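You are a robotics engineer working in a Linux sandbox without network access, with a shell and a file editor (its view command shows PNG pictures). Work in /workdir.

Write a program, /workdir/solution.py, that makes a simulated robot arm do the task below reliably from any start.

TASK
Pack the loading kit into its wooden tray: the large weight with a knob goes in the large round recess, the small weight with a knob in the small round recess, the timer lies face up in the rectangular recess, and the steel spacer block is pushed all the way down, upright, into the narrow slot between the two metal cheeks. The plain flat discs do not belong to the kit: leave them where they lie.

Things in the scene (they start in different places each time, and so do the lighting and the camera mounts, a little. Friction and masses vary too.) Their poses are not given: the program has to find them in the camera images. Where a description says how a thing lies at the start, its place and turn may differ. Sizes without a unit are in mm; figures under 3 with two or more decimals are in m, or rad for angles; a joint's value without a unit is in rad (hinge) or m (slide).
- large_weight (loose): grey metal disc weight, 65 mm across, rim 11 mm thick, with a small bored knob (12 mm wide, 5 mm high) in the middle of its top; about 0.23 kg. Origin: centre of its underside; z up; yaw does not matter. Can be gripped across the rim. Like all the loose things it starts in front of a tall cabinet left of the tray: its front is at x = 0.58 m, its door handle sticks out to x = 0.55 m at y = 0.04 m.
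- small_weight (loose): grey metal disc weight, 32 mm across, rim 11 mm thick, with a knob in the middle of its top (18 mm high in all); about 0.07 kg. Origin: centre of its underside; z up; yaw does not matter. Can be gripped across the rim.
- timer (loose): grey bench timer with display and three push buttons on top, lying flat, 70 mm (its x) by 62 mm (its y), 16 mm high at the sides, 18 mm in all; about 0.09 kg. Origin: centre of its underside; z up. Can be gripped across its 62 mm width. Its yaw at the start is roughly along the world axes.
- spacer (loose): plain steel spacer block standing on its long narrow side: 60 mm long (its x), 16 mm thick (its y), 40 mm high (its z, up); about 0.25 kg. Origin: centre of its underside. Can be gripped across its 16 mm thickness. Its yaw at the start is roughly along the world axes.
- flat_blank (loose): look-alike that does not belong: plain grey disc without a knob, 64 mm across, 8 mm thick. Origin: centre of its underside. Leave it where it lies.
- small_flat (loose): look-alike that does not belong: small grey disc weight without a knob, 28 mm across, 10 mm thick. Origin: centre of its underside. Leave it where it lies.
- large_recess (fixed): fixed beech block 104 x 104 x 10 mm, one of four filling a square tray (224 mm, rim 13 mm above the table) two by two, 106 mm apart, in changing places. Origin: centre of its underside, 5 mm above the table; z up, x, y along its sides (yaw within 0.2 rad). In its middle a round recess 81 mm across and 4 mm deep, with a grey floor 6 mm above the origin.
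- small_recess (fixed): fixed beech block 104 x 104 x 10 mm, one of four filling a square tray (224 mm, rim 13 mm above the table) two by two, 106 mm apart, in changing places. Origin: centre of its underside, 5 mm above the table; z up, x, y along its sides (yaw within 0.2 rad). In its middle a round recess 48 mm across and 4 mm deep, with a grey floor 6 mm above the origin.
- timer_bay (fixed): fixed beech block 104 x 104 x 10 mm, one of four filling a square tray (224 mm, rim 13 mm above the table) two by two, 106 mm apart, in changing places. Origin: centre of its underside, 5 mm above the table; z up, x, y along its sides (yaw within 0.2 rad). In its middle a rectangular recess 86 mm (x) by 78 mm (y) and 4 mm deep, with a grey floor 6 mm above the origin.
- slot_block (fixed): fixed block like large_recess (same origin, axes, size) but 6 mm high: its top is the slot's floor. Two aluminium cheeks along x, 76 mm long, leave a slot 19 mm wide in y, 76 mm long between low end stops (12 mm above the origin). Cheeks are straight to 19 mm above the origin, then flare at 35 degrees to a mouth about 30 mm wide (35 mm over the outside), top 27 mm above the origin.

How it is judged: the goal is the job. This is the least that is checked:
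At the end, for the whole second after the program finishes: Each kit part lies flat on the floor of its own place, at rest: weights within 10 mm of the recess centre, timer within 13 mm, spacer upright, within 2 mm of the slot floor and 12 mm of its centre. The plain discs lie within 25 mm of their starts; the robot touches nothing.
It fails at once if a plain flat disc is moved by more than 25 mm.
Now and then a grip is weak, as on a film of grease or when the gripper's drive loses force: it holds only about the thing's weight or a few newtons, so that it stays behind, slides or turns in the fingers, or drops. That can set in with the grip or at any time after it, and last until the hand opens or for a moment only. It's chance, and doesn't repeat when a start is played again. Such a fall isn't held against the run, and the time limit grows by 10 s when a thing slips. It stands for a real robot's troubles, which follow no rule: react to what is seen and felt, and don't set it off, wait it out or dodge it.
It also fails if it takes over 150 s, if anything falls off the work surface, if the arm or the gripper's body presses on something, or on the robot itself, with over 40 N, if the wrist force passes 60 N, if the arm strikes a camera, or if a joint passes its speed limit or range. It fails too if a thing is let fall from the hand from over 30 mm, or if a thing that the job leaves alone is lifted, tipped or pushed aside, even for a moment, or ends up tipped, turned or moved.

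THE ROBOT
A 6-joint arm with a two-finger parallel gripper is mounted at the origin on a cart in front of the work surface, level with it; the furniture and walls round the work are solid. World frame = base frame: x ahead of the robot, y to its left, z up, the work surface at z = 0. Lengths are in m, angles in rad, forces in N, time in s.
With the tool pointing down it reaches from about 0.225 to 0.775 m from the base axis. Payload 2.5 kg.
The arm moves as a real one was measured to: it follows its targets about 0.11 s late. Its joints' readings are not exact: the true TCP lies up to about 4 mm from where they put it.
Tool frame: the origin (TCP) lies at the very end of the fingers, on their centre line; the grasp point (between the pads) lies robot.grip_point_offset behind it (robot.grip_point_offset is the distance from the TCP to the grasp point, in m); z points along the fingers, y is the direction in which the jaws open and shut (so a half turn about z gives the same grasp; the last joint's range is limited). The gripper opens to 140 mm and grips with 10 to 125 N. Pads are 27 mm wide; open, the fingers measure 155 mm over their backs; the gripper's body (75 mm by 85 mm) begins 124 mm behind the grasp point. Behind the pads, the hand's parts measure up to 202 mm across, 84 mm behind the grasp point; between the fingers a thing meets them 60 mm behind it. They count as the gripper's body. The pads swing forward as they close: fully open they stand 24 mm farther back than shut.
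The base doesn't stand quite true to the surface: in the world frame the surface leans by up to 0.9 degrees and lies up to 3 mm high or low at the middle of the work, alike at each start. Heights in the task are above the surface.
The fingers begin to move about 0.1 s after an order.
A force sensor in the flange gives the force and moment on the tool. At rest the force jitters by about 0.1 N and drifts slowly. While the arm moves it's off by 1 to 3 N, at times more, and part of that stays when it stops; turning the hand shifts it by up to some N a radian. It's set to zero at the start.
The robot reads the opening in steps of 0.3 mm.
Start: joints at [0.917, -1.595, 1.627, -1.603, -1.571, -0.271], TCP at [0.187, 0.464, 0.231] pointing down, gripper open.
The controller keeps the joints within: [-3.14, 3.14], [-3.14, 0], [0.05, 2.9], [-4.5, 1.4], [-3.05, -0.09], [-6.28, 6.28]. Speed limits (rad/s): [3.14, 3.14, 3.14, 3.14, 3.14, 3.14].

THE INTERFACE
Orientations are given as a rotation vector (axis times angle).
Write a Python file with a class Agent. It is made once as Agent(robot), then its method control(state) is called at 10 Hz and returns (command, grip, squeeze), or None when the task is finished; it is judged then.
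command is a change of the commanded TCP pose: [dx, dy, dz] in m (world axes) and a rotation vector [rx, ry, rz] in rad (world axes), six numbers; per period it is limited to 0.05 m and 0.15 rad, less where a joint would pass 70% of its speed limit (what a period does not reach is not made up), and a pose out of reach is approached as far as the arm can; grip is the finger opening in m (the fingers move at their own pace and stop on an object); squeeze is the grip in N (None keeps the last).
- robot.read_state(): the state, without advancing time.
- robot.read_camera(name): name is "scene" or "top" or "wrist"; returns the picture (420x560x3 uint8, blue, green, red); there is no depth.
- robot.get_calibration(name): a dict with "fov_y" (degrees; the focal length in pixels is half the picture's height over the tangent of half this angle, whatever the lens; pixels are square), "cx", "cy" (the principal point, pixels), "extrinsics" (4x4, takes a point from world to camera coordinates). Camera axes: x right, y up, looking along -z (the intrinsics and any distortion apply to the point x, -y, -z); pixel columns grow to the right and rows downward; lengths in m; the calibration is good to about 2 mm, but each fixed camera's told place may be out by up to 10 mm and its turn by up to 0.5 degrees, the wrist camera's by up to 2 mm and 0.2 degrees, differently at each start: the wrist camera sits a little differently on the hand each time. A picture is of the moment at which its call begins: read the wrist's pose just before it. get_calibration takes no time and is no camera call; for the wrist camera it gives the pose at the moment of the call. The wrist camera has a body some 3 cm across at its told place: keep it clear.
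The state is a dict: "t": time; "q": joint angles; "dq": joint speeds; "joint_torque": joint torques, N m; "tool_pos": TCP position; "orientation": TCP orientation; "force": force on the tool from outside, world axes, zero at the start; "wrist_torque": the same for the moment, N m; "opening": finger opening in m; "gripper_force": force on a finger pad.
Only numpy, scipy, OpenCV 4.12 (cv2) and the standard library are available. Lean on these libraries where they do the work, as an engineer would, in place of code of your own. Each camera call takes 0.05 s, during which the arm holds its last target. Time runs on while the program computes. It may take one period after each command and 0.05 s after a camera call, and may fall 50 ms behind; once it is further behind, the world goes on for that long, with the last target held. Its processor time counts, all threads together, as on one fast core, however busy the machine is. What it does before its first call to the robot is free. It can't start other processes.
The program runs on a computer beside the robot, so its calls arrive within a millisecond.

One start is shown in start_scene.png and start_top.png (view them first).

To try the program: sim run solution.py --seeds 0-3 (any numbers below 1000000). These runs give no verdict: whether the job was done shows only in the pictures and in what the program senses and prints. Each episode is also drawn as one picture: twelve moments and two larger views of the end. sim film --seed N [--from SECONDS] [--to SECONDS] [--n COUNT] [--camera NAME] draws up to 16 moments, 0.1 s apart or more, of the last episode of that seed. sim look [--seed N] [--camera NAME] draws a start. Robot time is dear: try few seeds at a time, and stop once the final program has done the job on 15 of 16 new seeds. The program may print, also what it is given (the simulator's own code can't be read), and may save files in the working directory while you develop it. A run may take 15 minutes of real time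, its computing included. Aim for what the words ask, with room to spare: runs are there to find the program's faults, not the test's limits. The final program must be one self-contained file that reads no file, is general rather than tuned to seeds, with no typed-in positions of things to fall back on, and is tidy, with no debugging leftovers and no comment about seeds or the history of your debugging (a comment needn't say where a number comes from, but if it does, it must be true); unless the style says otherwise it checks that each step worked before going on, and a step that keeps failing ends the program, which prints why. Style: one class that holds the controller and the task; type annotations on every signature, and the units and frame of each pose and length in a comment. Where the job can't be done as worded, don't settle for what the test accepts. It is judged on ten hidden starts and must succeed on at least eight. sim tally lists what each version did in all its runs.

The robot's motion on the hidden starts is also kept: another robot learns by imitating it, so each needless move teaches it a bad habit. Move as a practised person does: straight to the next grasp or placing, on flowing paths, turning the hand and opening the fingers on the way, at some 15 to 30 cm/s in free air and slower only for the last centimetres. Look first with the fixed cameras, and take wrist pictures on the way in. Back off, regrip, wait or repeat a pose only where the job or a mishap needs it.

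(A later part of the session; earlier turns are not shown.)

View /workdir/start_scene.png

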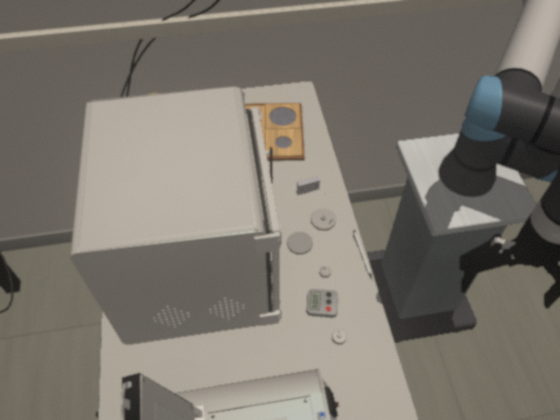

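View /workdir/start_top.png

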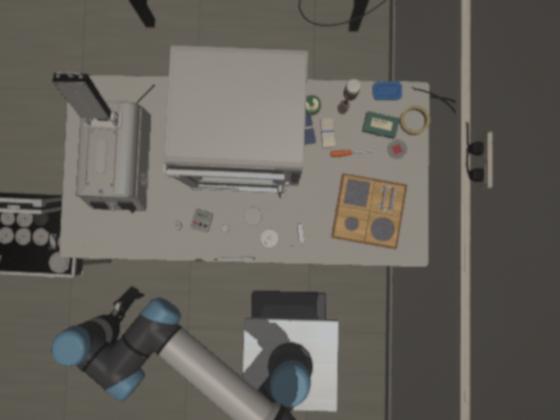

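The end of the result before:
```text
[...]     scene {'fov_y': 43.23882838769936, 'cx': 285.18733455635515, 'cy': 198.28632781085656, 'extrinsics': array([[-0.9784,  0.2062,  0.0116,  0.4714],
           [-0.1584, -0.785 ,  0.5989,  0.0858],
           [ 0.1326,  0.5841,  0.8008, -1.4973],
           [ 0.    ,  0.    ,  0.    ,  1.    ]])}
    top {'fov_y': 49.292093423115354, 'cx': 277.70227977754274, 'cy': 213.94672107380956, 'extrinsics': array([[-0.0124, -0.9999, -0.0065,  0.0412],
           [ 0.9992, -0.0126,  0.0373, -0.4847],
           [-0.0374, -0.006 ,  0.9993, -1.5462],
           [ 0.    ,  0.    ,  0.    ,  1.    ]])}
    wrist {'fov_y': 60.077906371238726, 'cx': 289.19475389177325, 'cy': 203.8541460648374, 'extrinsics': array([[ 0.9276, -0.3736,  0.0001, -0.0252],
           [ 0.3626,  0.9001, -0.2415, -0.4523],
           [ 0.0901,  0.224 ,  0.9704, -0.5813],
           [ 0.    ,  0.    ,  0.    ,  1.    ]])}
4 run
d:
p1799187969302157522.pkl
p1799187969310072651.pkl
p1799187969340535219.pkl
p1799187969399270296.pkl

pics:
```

```bash
cd /workdir; cat > u.py <<'E'
import numpy as np, cv2, pickle, glob
def proj(c,P):
    f=210/np.tan(np.radians(c['fov_y'])/2); E=c['extrinsics']
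    Q=P@E[:3,:3].T+E[:3,3]
    return np.stack([c['cx']+f*Q[...,0]/-Q[...,2], c['cy']+f*Q[...,1]/Q[...,2]],-1)
def rect(c,im,x0,x1,y0,y1,z,s):
    X,Y=np.meshgrid(np.arange(x1,x0,-s),np.arange(y1,y0,-s),indexing='ij')
    uv=proj(c,np.stack([X,Y,X*0+z],-1)).astype(np.float32)
    return cv2.remap(im,uv[...,0],uv[...,1],cv2.INTER_CUBIC)
E
python3 -c "
from u import *
for cam in ['top','scene']:
  o=[]
  for f in sorted(glob.glob('d/p*')):
    d=pickle.load(open(f,'rb'))
    o.append(rect(*d[cam],.3,.7,-.5,.55,.01,.001))
    print(np.linalg.inv(d[cam][0]['extrinsics'])[:3,3])
  cv2.imwrite(cam+'.png',np.vstack(o))
cv2.imwrite('w.png',d['wrist'][1])
from scipy.spatial.transform import Rotation as R
T=np.eye(4);T[:3,:3]=R.from_rotvec(d['st']['orientation']).as_matrix();T[:3,3]=d['st']['tool_pos']
print(T.round(4),(np.linalg.inv(T)@np.linalg.inv(d['wrist'][0]['extrinsics'])).round(4))
"
```

View /workdir/top.png

View /workdir/scene.png

View /workdir/w.png

```text
[0.42701098 0.02572649 1.56342332]
[0.41222599 0.02586475 1.569351  ]
[0.42761886 0.04465078 1.54379562]
[0.42244813 0.03552052 1.53607579]
[0.67337159 0.84477343 1.14213106]
[0.66251716 0.83222404 1.13749494]
[0.668464   0.82933147 1.1328497 ]
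[0.68636558 0.84889189 1.13181651]
[[ 0.3735  0.9276  0.      0.1868]
 [ 0.9276 -0.3735  0.      0.4638]
 [ 0.      0.     -1.      0.2312]
 [ 0.      0.      0.      1.    ]] [[-1.000e-04  9.704e-01  2.415e-01  7.920e-02]
 [ 1.000e+00  1.000e-04 -1.000e-04  2.520e-02]
 [-1.000e-04  2.415e-01 -9.704e-01 -2.236e-01]
 [ 0.000e+00  0.000e+00  0.000e+00  1.000e+00]]
```

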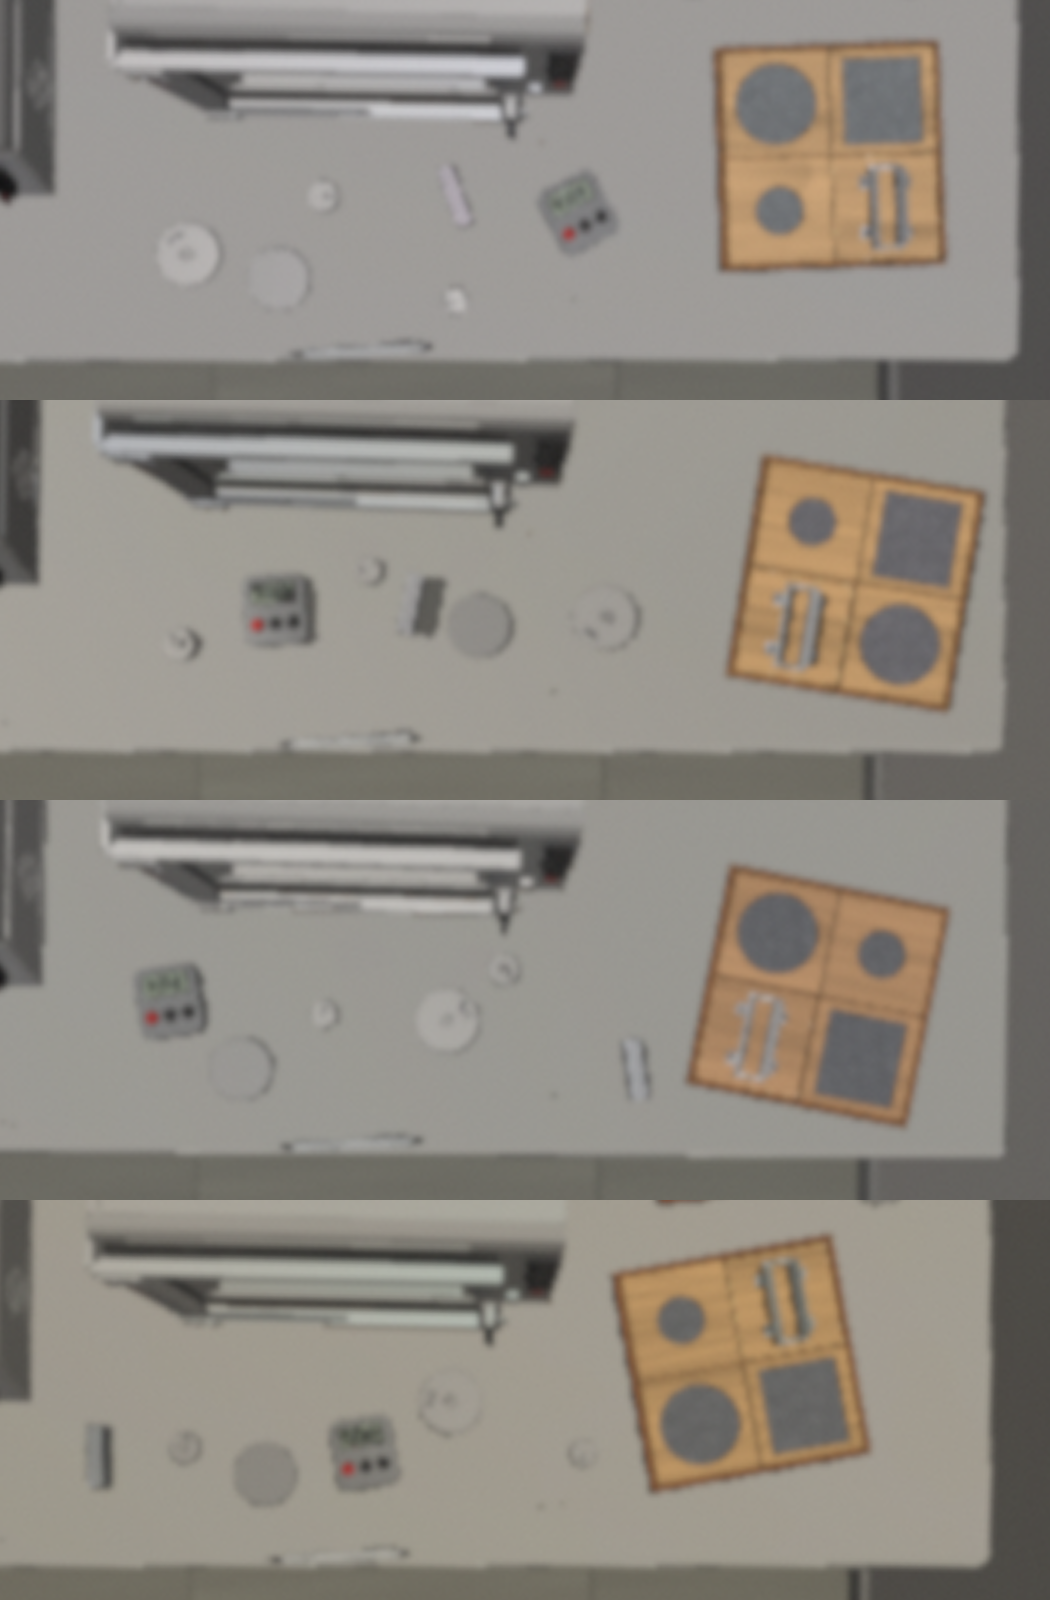

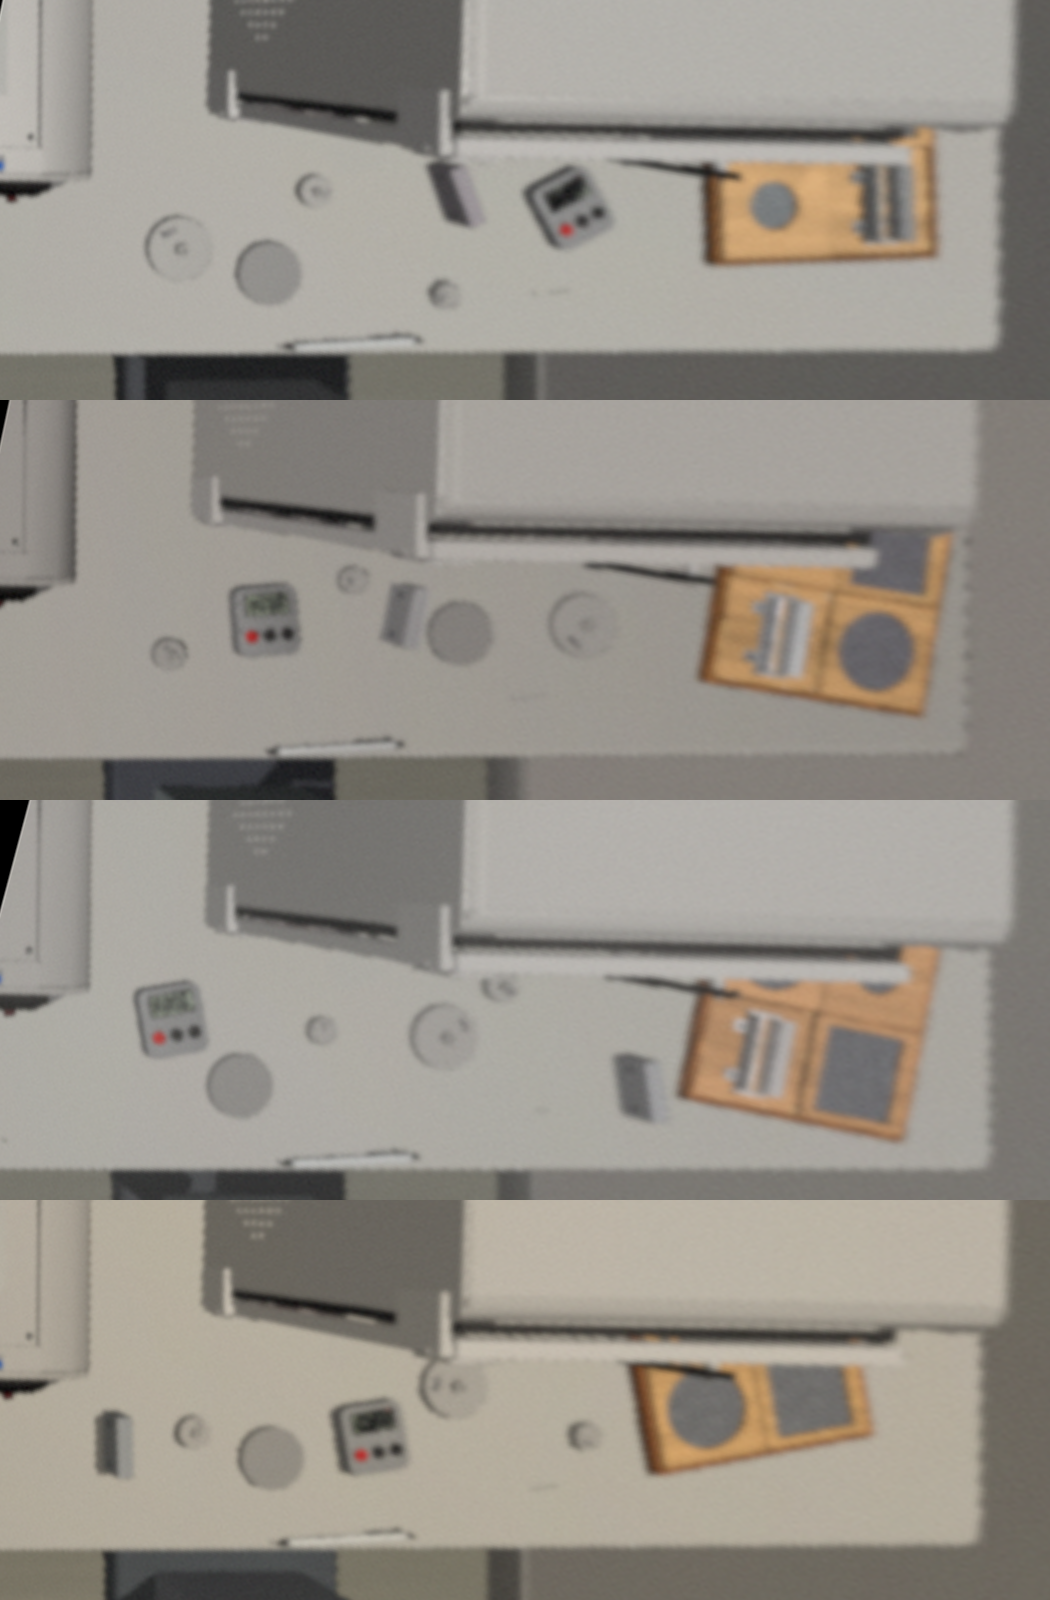

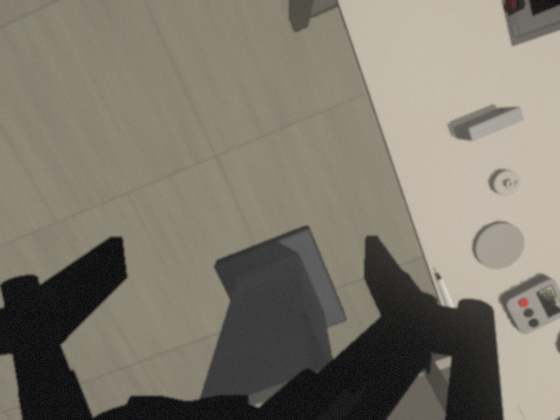

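```bash
cd /workdir; cat > sweep.py <<'E'
import numpy as np, cv2, pickle, time, os
from scipy.spatial.transform import Rotation as R
def down(y): return R.from_euler('z',y)*R.from_euler('x',np.pi)
class Agent:
    def __init__(s, robot):
        s.r=robot; s.g=s.run(); s.fr=[]; s.log=[]
    def shot(s,n):
        st=s.r.read_state(); c=s.r.get_calibration(n); s.fr.append((n,st,c,s.r.read_camera(n)))
    def go(s,p,yaw,T,grip,every=3):
        p0=s.p.copy(); y0=s.y; n=int(T*10)
        for i in range(1,n+1):
            u=i/n; u=u*u*(3-2*u); q=p0+(np.array(p)-p0)*u; y=y0+(yaw-y0)*u
            c=np.r_[q-s.p,0,0,y-s.y]; s.p=q; s.y=y
            if every and i%every==0: s.shot('wrist')
            yield c,grip,40
    def run(s):
        s.p=s.st['tool_pos'].copy(); m=R.from_rotvec(s.st['orientation']).as_matrix(); s.y=np.arctan2(m[1,0],m[0,0])
        for n in ('top','top','scene','scene','wrist'): s.shot(n)
        yield from s.go([.46,.40,.13],np.pi,2.2,.1)
        yield from s.go([.47,-.08,.08],np.pi,3,.1)
        yield from s.go([.56,-.28,.08],np.pi,1.5,.016)
        yield from s.go([.56,-.28,.08],np.pi,.6,.016)
        pickle.dump((s.fr,s.log),open('d/s_%.4f.pkl'%s.fr[0][2]['extrinsics'][1,3],'wb'))
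        print('d/s_%.4f.pkl'%s.fr[0][2]['extrinsics'][1,3])
    def control(s, st):
        s.st=st; o=next(s.g,None); s.log.append((st,s.p.copy())); return o
E
sim run sweep.py --seeds 0-3; python3 -c "
from u import *
o=[]
for f in sorted(glob.glob('d/s_*')):
  fr,log=pickle.load(open(f,'rb')); print(len(fr))
  o.append(np.hstack([fr[i][3] for i in (14,17,28)]))
cv2.imwrite('w.png',np.vstack(o))
np.set_printoptions(precision=4,suppress=True)
for st,p in log: print(round(st['t'],3),p,st['tool_pos'],st['force'].round(1),round(st['opening'],4))
"
```

View /workdir/w.png

```text
seed 0: ran (10.05 s)
  peaks (forces smoothed over 0.04 s; joint_speed as a share of its limit): {'wrist_N': 2.09, 'joint_speed': 0.51}
  printed:
    d/s_-0.5070.pkl
seed 1: ran (10.05 s)
  peaks (forces smoothed over 0.04 s; joint_speed as a share of its limit): {'wrist_N': 2.1, 'joint_speed': 0.51}
  printed:
    d/s_-0.4684.pkl
seed 2: ran (10.05 s)
  peaks (forces smoothed over 0.04 s; joint_speed as a share of its limit): {'wrist_N': 2.1, 'joint_speed': 0.51}
  printed:
    d/s_-0.4920.pkl
seed 3: ran (10.05 s)
  peaks (forces smoothed over 0.04 s; joint_speed as a share of its limit): {'wrist_N': 2.1, 'joint_speed': 0.51}
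  printed:
    d/s_-0.4847.pkl
seed 0 drawn, picture: /workdir/pics/film_8_0.png
seed 1 drawn, picture: /workdir/pics/film_8_1.png
seed 2 drawn, picture: /workdir/pics/film_8_2.png
seed 3 drawn, picture: /workdir/pics/film_8_3.png
4 run
29
29
29
29
0.0 [0.1884 0.4634 0.2306] [0.1868 0.4638 0.2312] [0. 0. 0.] 0.14
0.35 [0.1931 0.4623 0.2288] [0.1871 0.4638 0.2311] [-0.3  0.5  0.4] 0.14
0.45 [0.2006 0.4606 0.2261] [0.1891 0.4633 0.2304] [-0.5 -0.   0.1] 0.1176
0.6 [0.2106 0.4583 0.2224] [0.1943 0.4621 0.2284] [-1.7  0.  -0.2] 0.1
0.7 [0.2227 0.4554 0.2179] [0.2012 0.4605 0.2259] [-2.4  0.3 -0.1] 0.1
0.8 [0.2366 0.4522 0.2127] [0.211  0.4583 0.2223] [-2.2  0.9 -0.3] 0.1
0.95 [0.2521 0.4485 0.207 ] [0.2246 0.4551 0.2172] [-3.3 -0.6 -0.1] 0.1
1.05 [0.2689 0.4446 0.2008] [0.2371 0.4522 0.2126] [-2.8  0.4 -0. ] 0.1
1.15 [0.2865 0.4405 0.1942] [0.2523 0.4487 0.207 ] [-2.4  0.1 -0.3] 0.1
1.3 [0.3048 0.4362 0.1875] [0.2712 0.4442 0.2   ] [-6.  -0.1  0.3] 0.1
1.4 [0.3234 0.4319 0.1806] [0.2868 0.4407 0.1943] [-4.3  1.8 -0.8] 0.1
1.5 [0.342  0.4276 0.1737] [0.3047 0.4365 0.1876] [-4.5  0.8 -0.3] 0.1
1.65 [0.3602 0.4233 0.167 ] [0.3257 0.4315 0.1797] [-5.4  0.2  0.7] 0.1
1.75 [0.3779 0.4192 0.1604] [0.342  0.4278 0.1738] [-5.7 -0.6 -1.1] 0.1
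1.85 [0.3946 0.4153 0.1542] [0.3599 0.4236 0.1672] [-5.1 -2.6 -0.8] 0.1
2.0 [0.4101 0.4117 0.1485] [0.3799 0.4188 0.1596] [-7.5 -2.9  0. ] 0.1
2.1 [0.4241 0.4084 0.1433] [0.3945 0.4155 0.1544] [-7.1 -3.6  0.3] 0.1
2.2 [0.4362 0.4056 0.1388] [0.4096 0.4119 0.1487] [-8.1 -4.1 -0.1] 0.1
2.35 [0.4461 0.4032 0.1351] [0.4254 0.4081 0.1427] [-7.  -5.  -0.7] 0.1
2.45 [0.4536 0.4015 0.1324] [0.4358 0.4057 0.139 ] [-6.9 -4.2 -0.5] 0.1
2.55 [0.4584 0.4004 0.1306] [0.4455 0.4034 0.1354] [-6.4 -5.7 -0.4] 0.1
2.7 [0.46 0.4  0.13] [0.454  0.4014 0.1322] [-7.  -5.4 -1.1] 0.1
2.8 [0.46   0.3984 0.1298] [0.4577 0.4005 0.1308] [-6.  -6.1 -0.9] 0.1
2.9 [0.4601 0.3939 0.1294] [0.4596 0.3997 0.1301] [-6.  -6.3 -0.2] 0.1
3.0 [0.4603 0.3866 0.1286] [0.46   0.3978 0.1297] [-6.5 -6.3 -0.3] 0.1
3.15 [0.4605 0.3767 0.1276] [0.4601 0.3927 0.1292] [-5.9 -5.6 -1.1] 0.1
3.25 [0.4607 0.3644 0.1263] [0.4603 0.386  0.1285] [-6.1 -5.8  0.5] 0.1
3.35 [0.461  0.3501 0.1248] [0.4605 0.3762 0.1275] [-6.9 -6.6  0.2] 0.1
3.5 [0.4614 0.3338 0.1231] [0.4609 0.3625 0.1261] [-6.4 -4.  -0.5] 0.1
3.6 [0.4618 0.3158 0.1212] [0.4611 0.3496 0.1248] [-7.2 -5.6 -1.7] 0.1
3.7 [0.4622 0.2963 0.1192] [0.4615 0.3335 0.1231] [-6.5 -5.9 -0.1] 0.1
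3.85 [0.4626 0.2756 0.117 ] [0.462  0.3132 0.1211] [-6.2 -5.1  0.4] 0.1
3.95 [0.463  0.2537 0.1148] [0.4623 0.2959 0.1192] [-6.7 -5.  -0.7] 0.1
4.05 [0.4635 0.231  0.1124] [0.4628 0.2755 0.1171] [-6.3 -5.5 -0.4] 0.1
4.2 [0.464  0.2077 0.11  ] [0.4633 0.2508 0.1145] [-5.9 -5.   0.8] 0.1
4.3 [0.4645 0.184  0.1075] [0.4638 0.2307 0.1124] [-5.9 -5.8 -0.4] 0.1
4.4 [0.465 0.16  0.105] [0.4643 0.2078 0.11  ] [-7.5 -5.3 -0.4] 0.1
4.55 [0.4655 0.136  0.1025] [0.4648 0.1809 0.1073] [-5.7 -3.4 -0.8] 0.1
4.65 [0.466  0.1123 0.1   ] [0.4653 0.1598 0.105 ] [-5.8 -5.7 -0.9] 0.1
4.75 [0.4665 0.089  0.0976] [0.4658 0.1363 0.1026] [-6.8 -7.3  0.2] 0.1
4.9 [0.467  0.0663 0.0952] [0.4663 0.1094 0.0998] [-6.1 -5.   0. ] 0.1
5.0 [0.4674 0.0444 0.093 ] [0.4667 0.0889 0.0976] [-6.  -6.2 -0.4] 0.1
5.1 [0.4678 0.0237 0.0908] [0.4672 0.0667 0.0953] [-7.9 -5.7 -1.4] 0.1
5.25 [0.4682 0.0042 0.0888] [0.4676 0.0419 0.0927] [-6.8 -6.7  0. ] 0.1
5.35 [ 0.4686 -0.0138  0.0869] [0.468  0.0238 0.0908] [-6.3 -5.4  1. ] 0.1
5.45 [ 0.469  -0.0301  0.0852] [0.4684 0.0048 0.0888] [-6.9 -6.1  0.2] 0.1
5.6 [ 0.4693 -0.0444  0.0837] [ 0.4687 -0.0157  0.0867] [-7.1 -4.8  0.2] 0.1
5.7 [ 0.4695 -0.0567  0.0824] [ 0.4691 -0.0298  0.0852] [-6.4 -6.3 -0.3] 0.1
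5.8 [ 0.4697 -0.0666  0.0814] [ 0.4693 -0.0438  0.0838] [-6.3 -5.9 -0.4] 0.1
5.95 [ 0.4699 -0.0739  0.0806] [ 0.4696 -0.0577  0.0823] [-5.4 -5.8 -0.1] 0.1
6.05 [ 0.47   -0.0784  0.0802] [ 0.4697 -0.0661  0.0815] [-6.7 -5.8 -0.2] 0.1
6.15 [ 0.47 -0.08  0.08] [ 0.4699 -0.0732  0.0807] [-6.2 -5.9 -0.2] 0.1
6.3 [ 0.4711 -0.0825  0.08  ] [ 0.4699 -0.0784  0.0801] [-6.6 -6.1 -0.5] 0.1
6.4 [ 0.4744 -0.0897  0.08  ] [ 0.4702 -0.0802  0.08  ] [-6.4 -5.9 -0.6] 0.1
6.5 [ 0.4794 -0.1008  0.08  ] [ 0.4716 -0.0834  0.08  ] [-7.4 -5.4 -0.5] 0.0776
6.65 [ 0.4858 -0.1151  0.08  ] [ 0.4752 -0.0914  0.08  ] [-6.4 -5.1 -0.7] 0.04
6.75 [ 0.4933 -0.1319  0.08  ] [ 0.4798 -0.1015  0.0801] [-6.9 -5.4  0.1] 0.0169
6.85 [ 0.5017 -0.1504  0.08  ] [ 0.4861 -0.1154  0.0801] [-5.6 -5.5  0.4] 0.0159
7.0 [ 0.5105 -0.17    0.08  ] [ 0.4945 -0.1342  0.08  ] [-7.4 -4.4 -0.5] 0.0159
7.1 [ 0.5195 -0.19    0.08  ] [ 0.502  -0.1506  0.0802] [-6.6 -4.7  0.6] 0.0159
7.2 [ 0.5283 -0.2096  0.08  ] [ 0.5107 -0.1698  0.0802] [-6.8 -5.1 -0.4] 0.0159
7.35 [ 0.5367 -0.2281  0.08  ] [ 0.5206 -0.1923  0.08  ] [-6.2 -4.8  0.4] 0.0159
7.45 [ 0.5442 -0.2449  0.08  ] [ 0.5284 -0.2094  0.0801] [-6.6 -5.1 -0.7] 0.0159
7.55 [ 0.5506 -0.2592  0.08  ] [ 0.5366 -0.2275  0.0801] [-5.8 -5.3 -0.5] 0.0159
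7.7 [ 0.5556 -0.2703  0.08  ] [ 0.5449 -0.2464  0.0799] [-6.9 -4.6 -1.1] 0.0159
7.8 [ 0.5589 -0.2775  0.08  ] [ 0.5504 -0.2586  0.0801] [-6.2 -5.3 -0.2] 0.0159
7.9 [ 0.56 -0.28  0.08] [ 0.5552 -0.2693  0.08  ] [-6.3 -5.3  0.1] 0.0159
8.05 [ 0.56 -0.28  0.08] [ 0.5588 -0.2774  0.0799] [-6.2 -5.2 -0.7] 0.0159
8.15 [ 0.56 -0.28  0.08] [ 0.5597 -0.2795  0.0799] [-6.5 -5.8 -0.1] 0.0159
8.25 [ 0.56 -0.28  0.08] [ 0.5599 -0.2799  0.08  ] [-6.5 -6.   0.2] 0.0159
8.4 [ 0.56 -0.28  0.08] [ 0.56 -0.28  0.08] [-6.6 -6.  -0.1] 0.0159
8.5 [ 0.56 -0.28  0.08] [ 0.56 -0.28  0.08] [-6.3 -5.6 -0.1] 0.0159
8.6 [ 0.56 -0.28  0.08] [ 0.56 -0.28  0.08] [-6.6 -5.8  0.2] 0.0159
```

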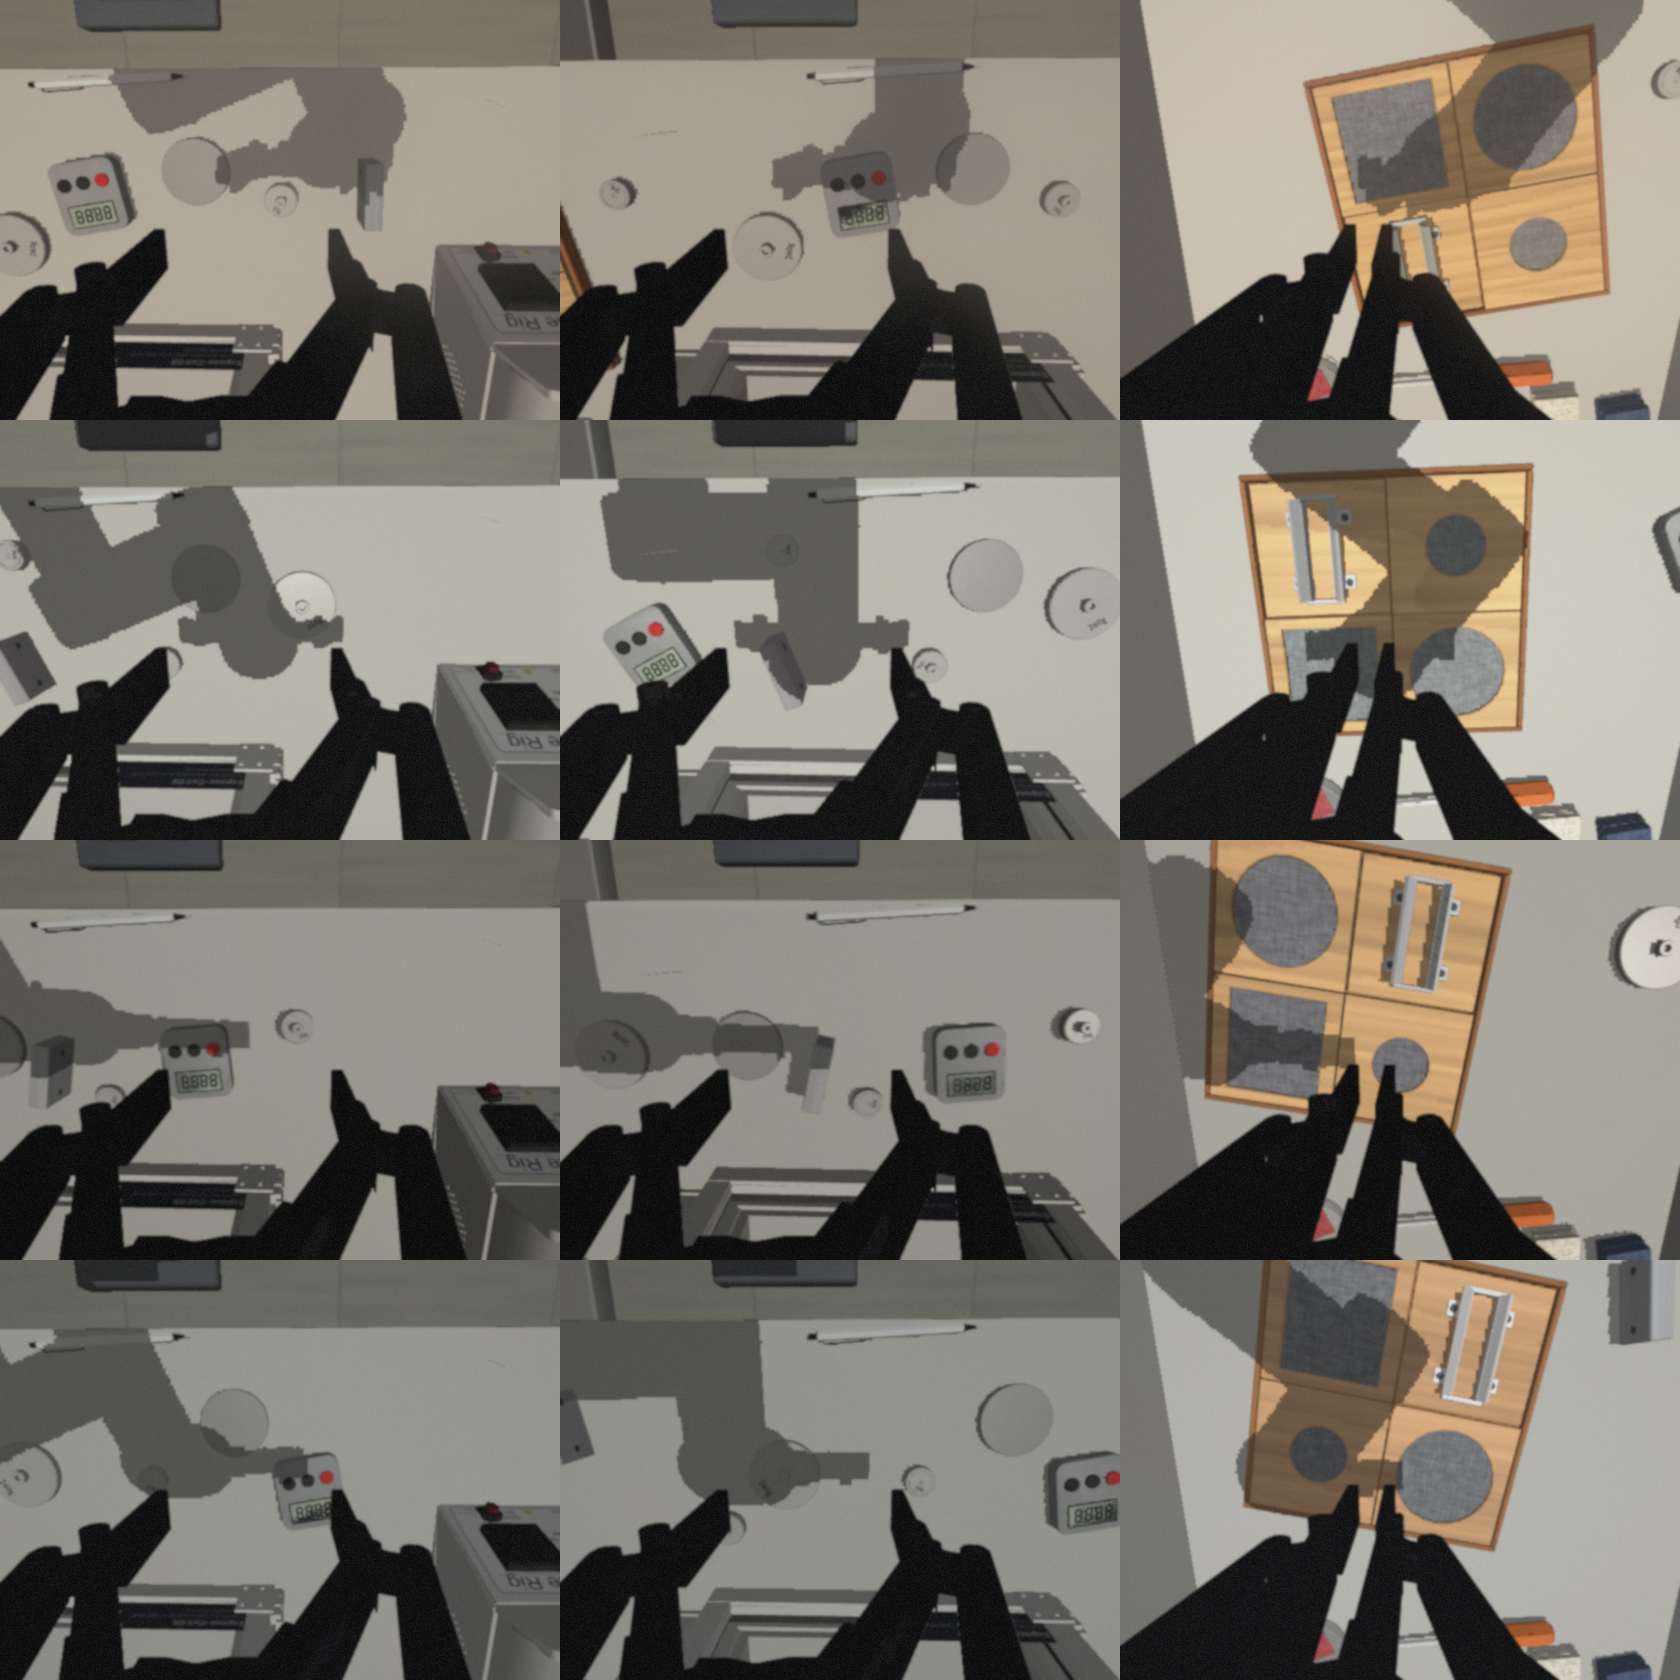

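```bash
cd /workdir; cat > a1.py <<'E'
from u import *
from scipy.optimize import least_squares
np.set_printoptions(precision=4,suppress=True,linewidth=160)
o=[];h=[]
for f in sorted(glob.glob('d/s_*')):
  fr,log=pickle.load(open(f,'rb')); obs=[]
  for n,st,c,im in fr:
    if n!='wrist': continue
    a=im.astype(float); red=(a[...,2]-a[...,1])/(a.sum(2)+20)
    m=((red>.25)).astype(np.uint8); k,l,s,ce=cv2.connectedComponentsWithStats(m)
    for i in range(1,k):
      if s[i,4]>50 and s[i,4]>.7*s[i,2]*s[i,3] and abs(s[i,2]-s[i,3])<3 and ce[i,1]<230: obs.append((c,ce[i]))
  fn=lambda p:np.concatenate([proj(c,p)-u for c,u in obs])
  r=least_squares(fn,[.45,.2,0],loss='soft_l1');print(r.x);print(np.c_[[u for c,u in obs],r.fun.reshape(-1,2)].round(1).T)
  g=cv2.GaussianBlur(fr[13][3].astype(float).mean(2),(0,0),1); gy=np.diff(g[55:85],axis=0); 
  print([round(float(55+(gy[:,x-8:x+8].mean(1).clip(0)**4@np.arange(29))/(gy[:,x-8:x+8].mean(1).clip(0)**4).sum()),1) for x in range(10,560,40)])
  o.append(cv2.resize(fr[16][3][90:290],None,fx=3,fy=3,interpolation=cv2.INTER_CUBIC)[:450])
  h.append(np.hstack([cv2.resize(fr[2][3][90:330,200:340],None,fx=3,fy=3,interpolation=cv2.INTER_CUBIC)]))
cv2.imwrite('w.png',np.vstack(o))
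cv2.imwrite('h.png',np.vstack([np.hstack(h),np.hstack([fr[i][3] for i in (18,20,22)])]))
E
python3 a1.py
```

View /workdir/w.png

View /workdir/h.png

View /workdir/pics/film_8_2.png

```text
[0.4405 0.1866 0.0188]
[[ 41.2  36.1  57.5 101.1 162.1 402.1 480.3 544.4]
 [216.9 180.6 180.  179.5 179.1 177.  176.8 176.4]
 [  0.1  -0.1  -0.1  -0.1   0.    0.2   0.1  -0.2]
 [ -0.9  -1.   -0.8  -0.5  -0.3   1.1   1.3   1.5]]
[70.7, 70.8, 69.7, 79.9, 62.4, 70.9, 70.5, 82.8, 60.8, 62.3, 68.5, 68.2, 67.4, 67.4]
[ 0.4673 -0.0089  0.0175]
[[ 20.2  95.3 172.2 243.1 301.  337.  349.6 390.1 461.1 539.6]
 [208.8 208.9 209.1 209.6 209.9 209.9 208.3 190.6 159.8 126. ]
 [  0.1   0.   -0.4  -0.1  -0.1   0.    0.1   0.    0.1   0.2]
 [ -1.   -0.7  -0.3  -0.3  -0.    0.2   0.1   0.3   0.6   0.9]]
[77.8, 75.4, 68.2, 74.8, 68.3, 71.5, 67.6, 67.2, 67.1, 67.2, 67.4, 67.2, 66.8, 66.4]
[0.4684 0.2868 0.0177]
[[527.7 147.2 168.6 212.3 273.8 348.7 431.7 516.7]
 [229.6 208.7 208.4 208.5 208.6 208.9 209.4 209.7]
 [  1.3  -0.6  -0.3   0.    0.3   0.3   0.1  -0.5]
 [ -3.   -0.6  -0.4  -0.3  -0.1  -0.    0.1   0.3]]
[70.5, 70.3, 70.2, 74.9, 69.3, 69.2, 69.2, 69.3, 69.2, 69.5, 69.3, 69.2, 68.9, 68.6]
[0.4754 0.3932 0.0195]
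[[513.3 511.8 493.6 258.5 281.  326.3 389.9 467.4 553.1]
 [147.5 152.  190.9 217.1 216.7 217.  217.  217.4 217.7]
 [  2.3   2.1   1.7  -0.6  -0.5  -0.3  -0.1  -0.1  -0.2]
 [ -2.   -1.9  -1.7  -1.5  -1.   -1.   -0.5  -0.3   0.1]]
[70.2, 74.0, 74.4, 80.0, 69.2, 69.2, 69.4, 69.3, 68.5, 68.2, 68.2, 68.2, 68.2, 67.9]
```

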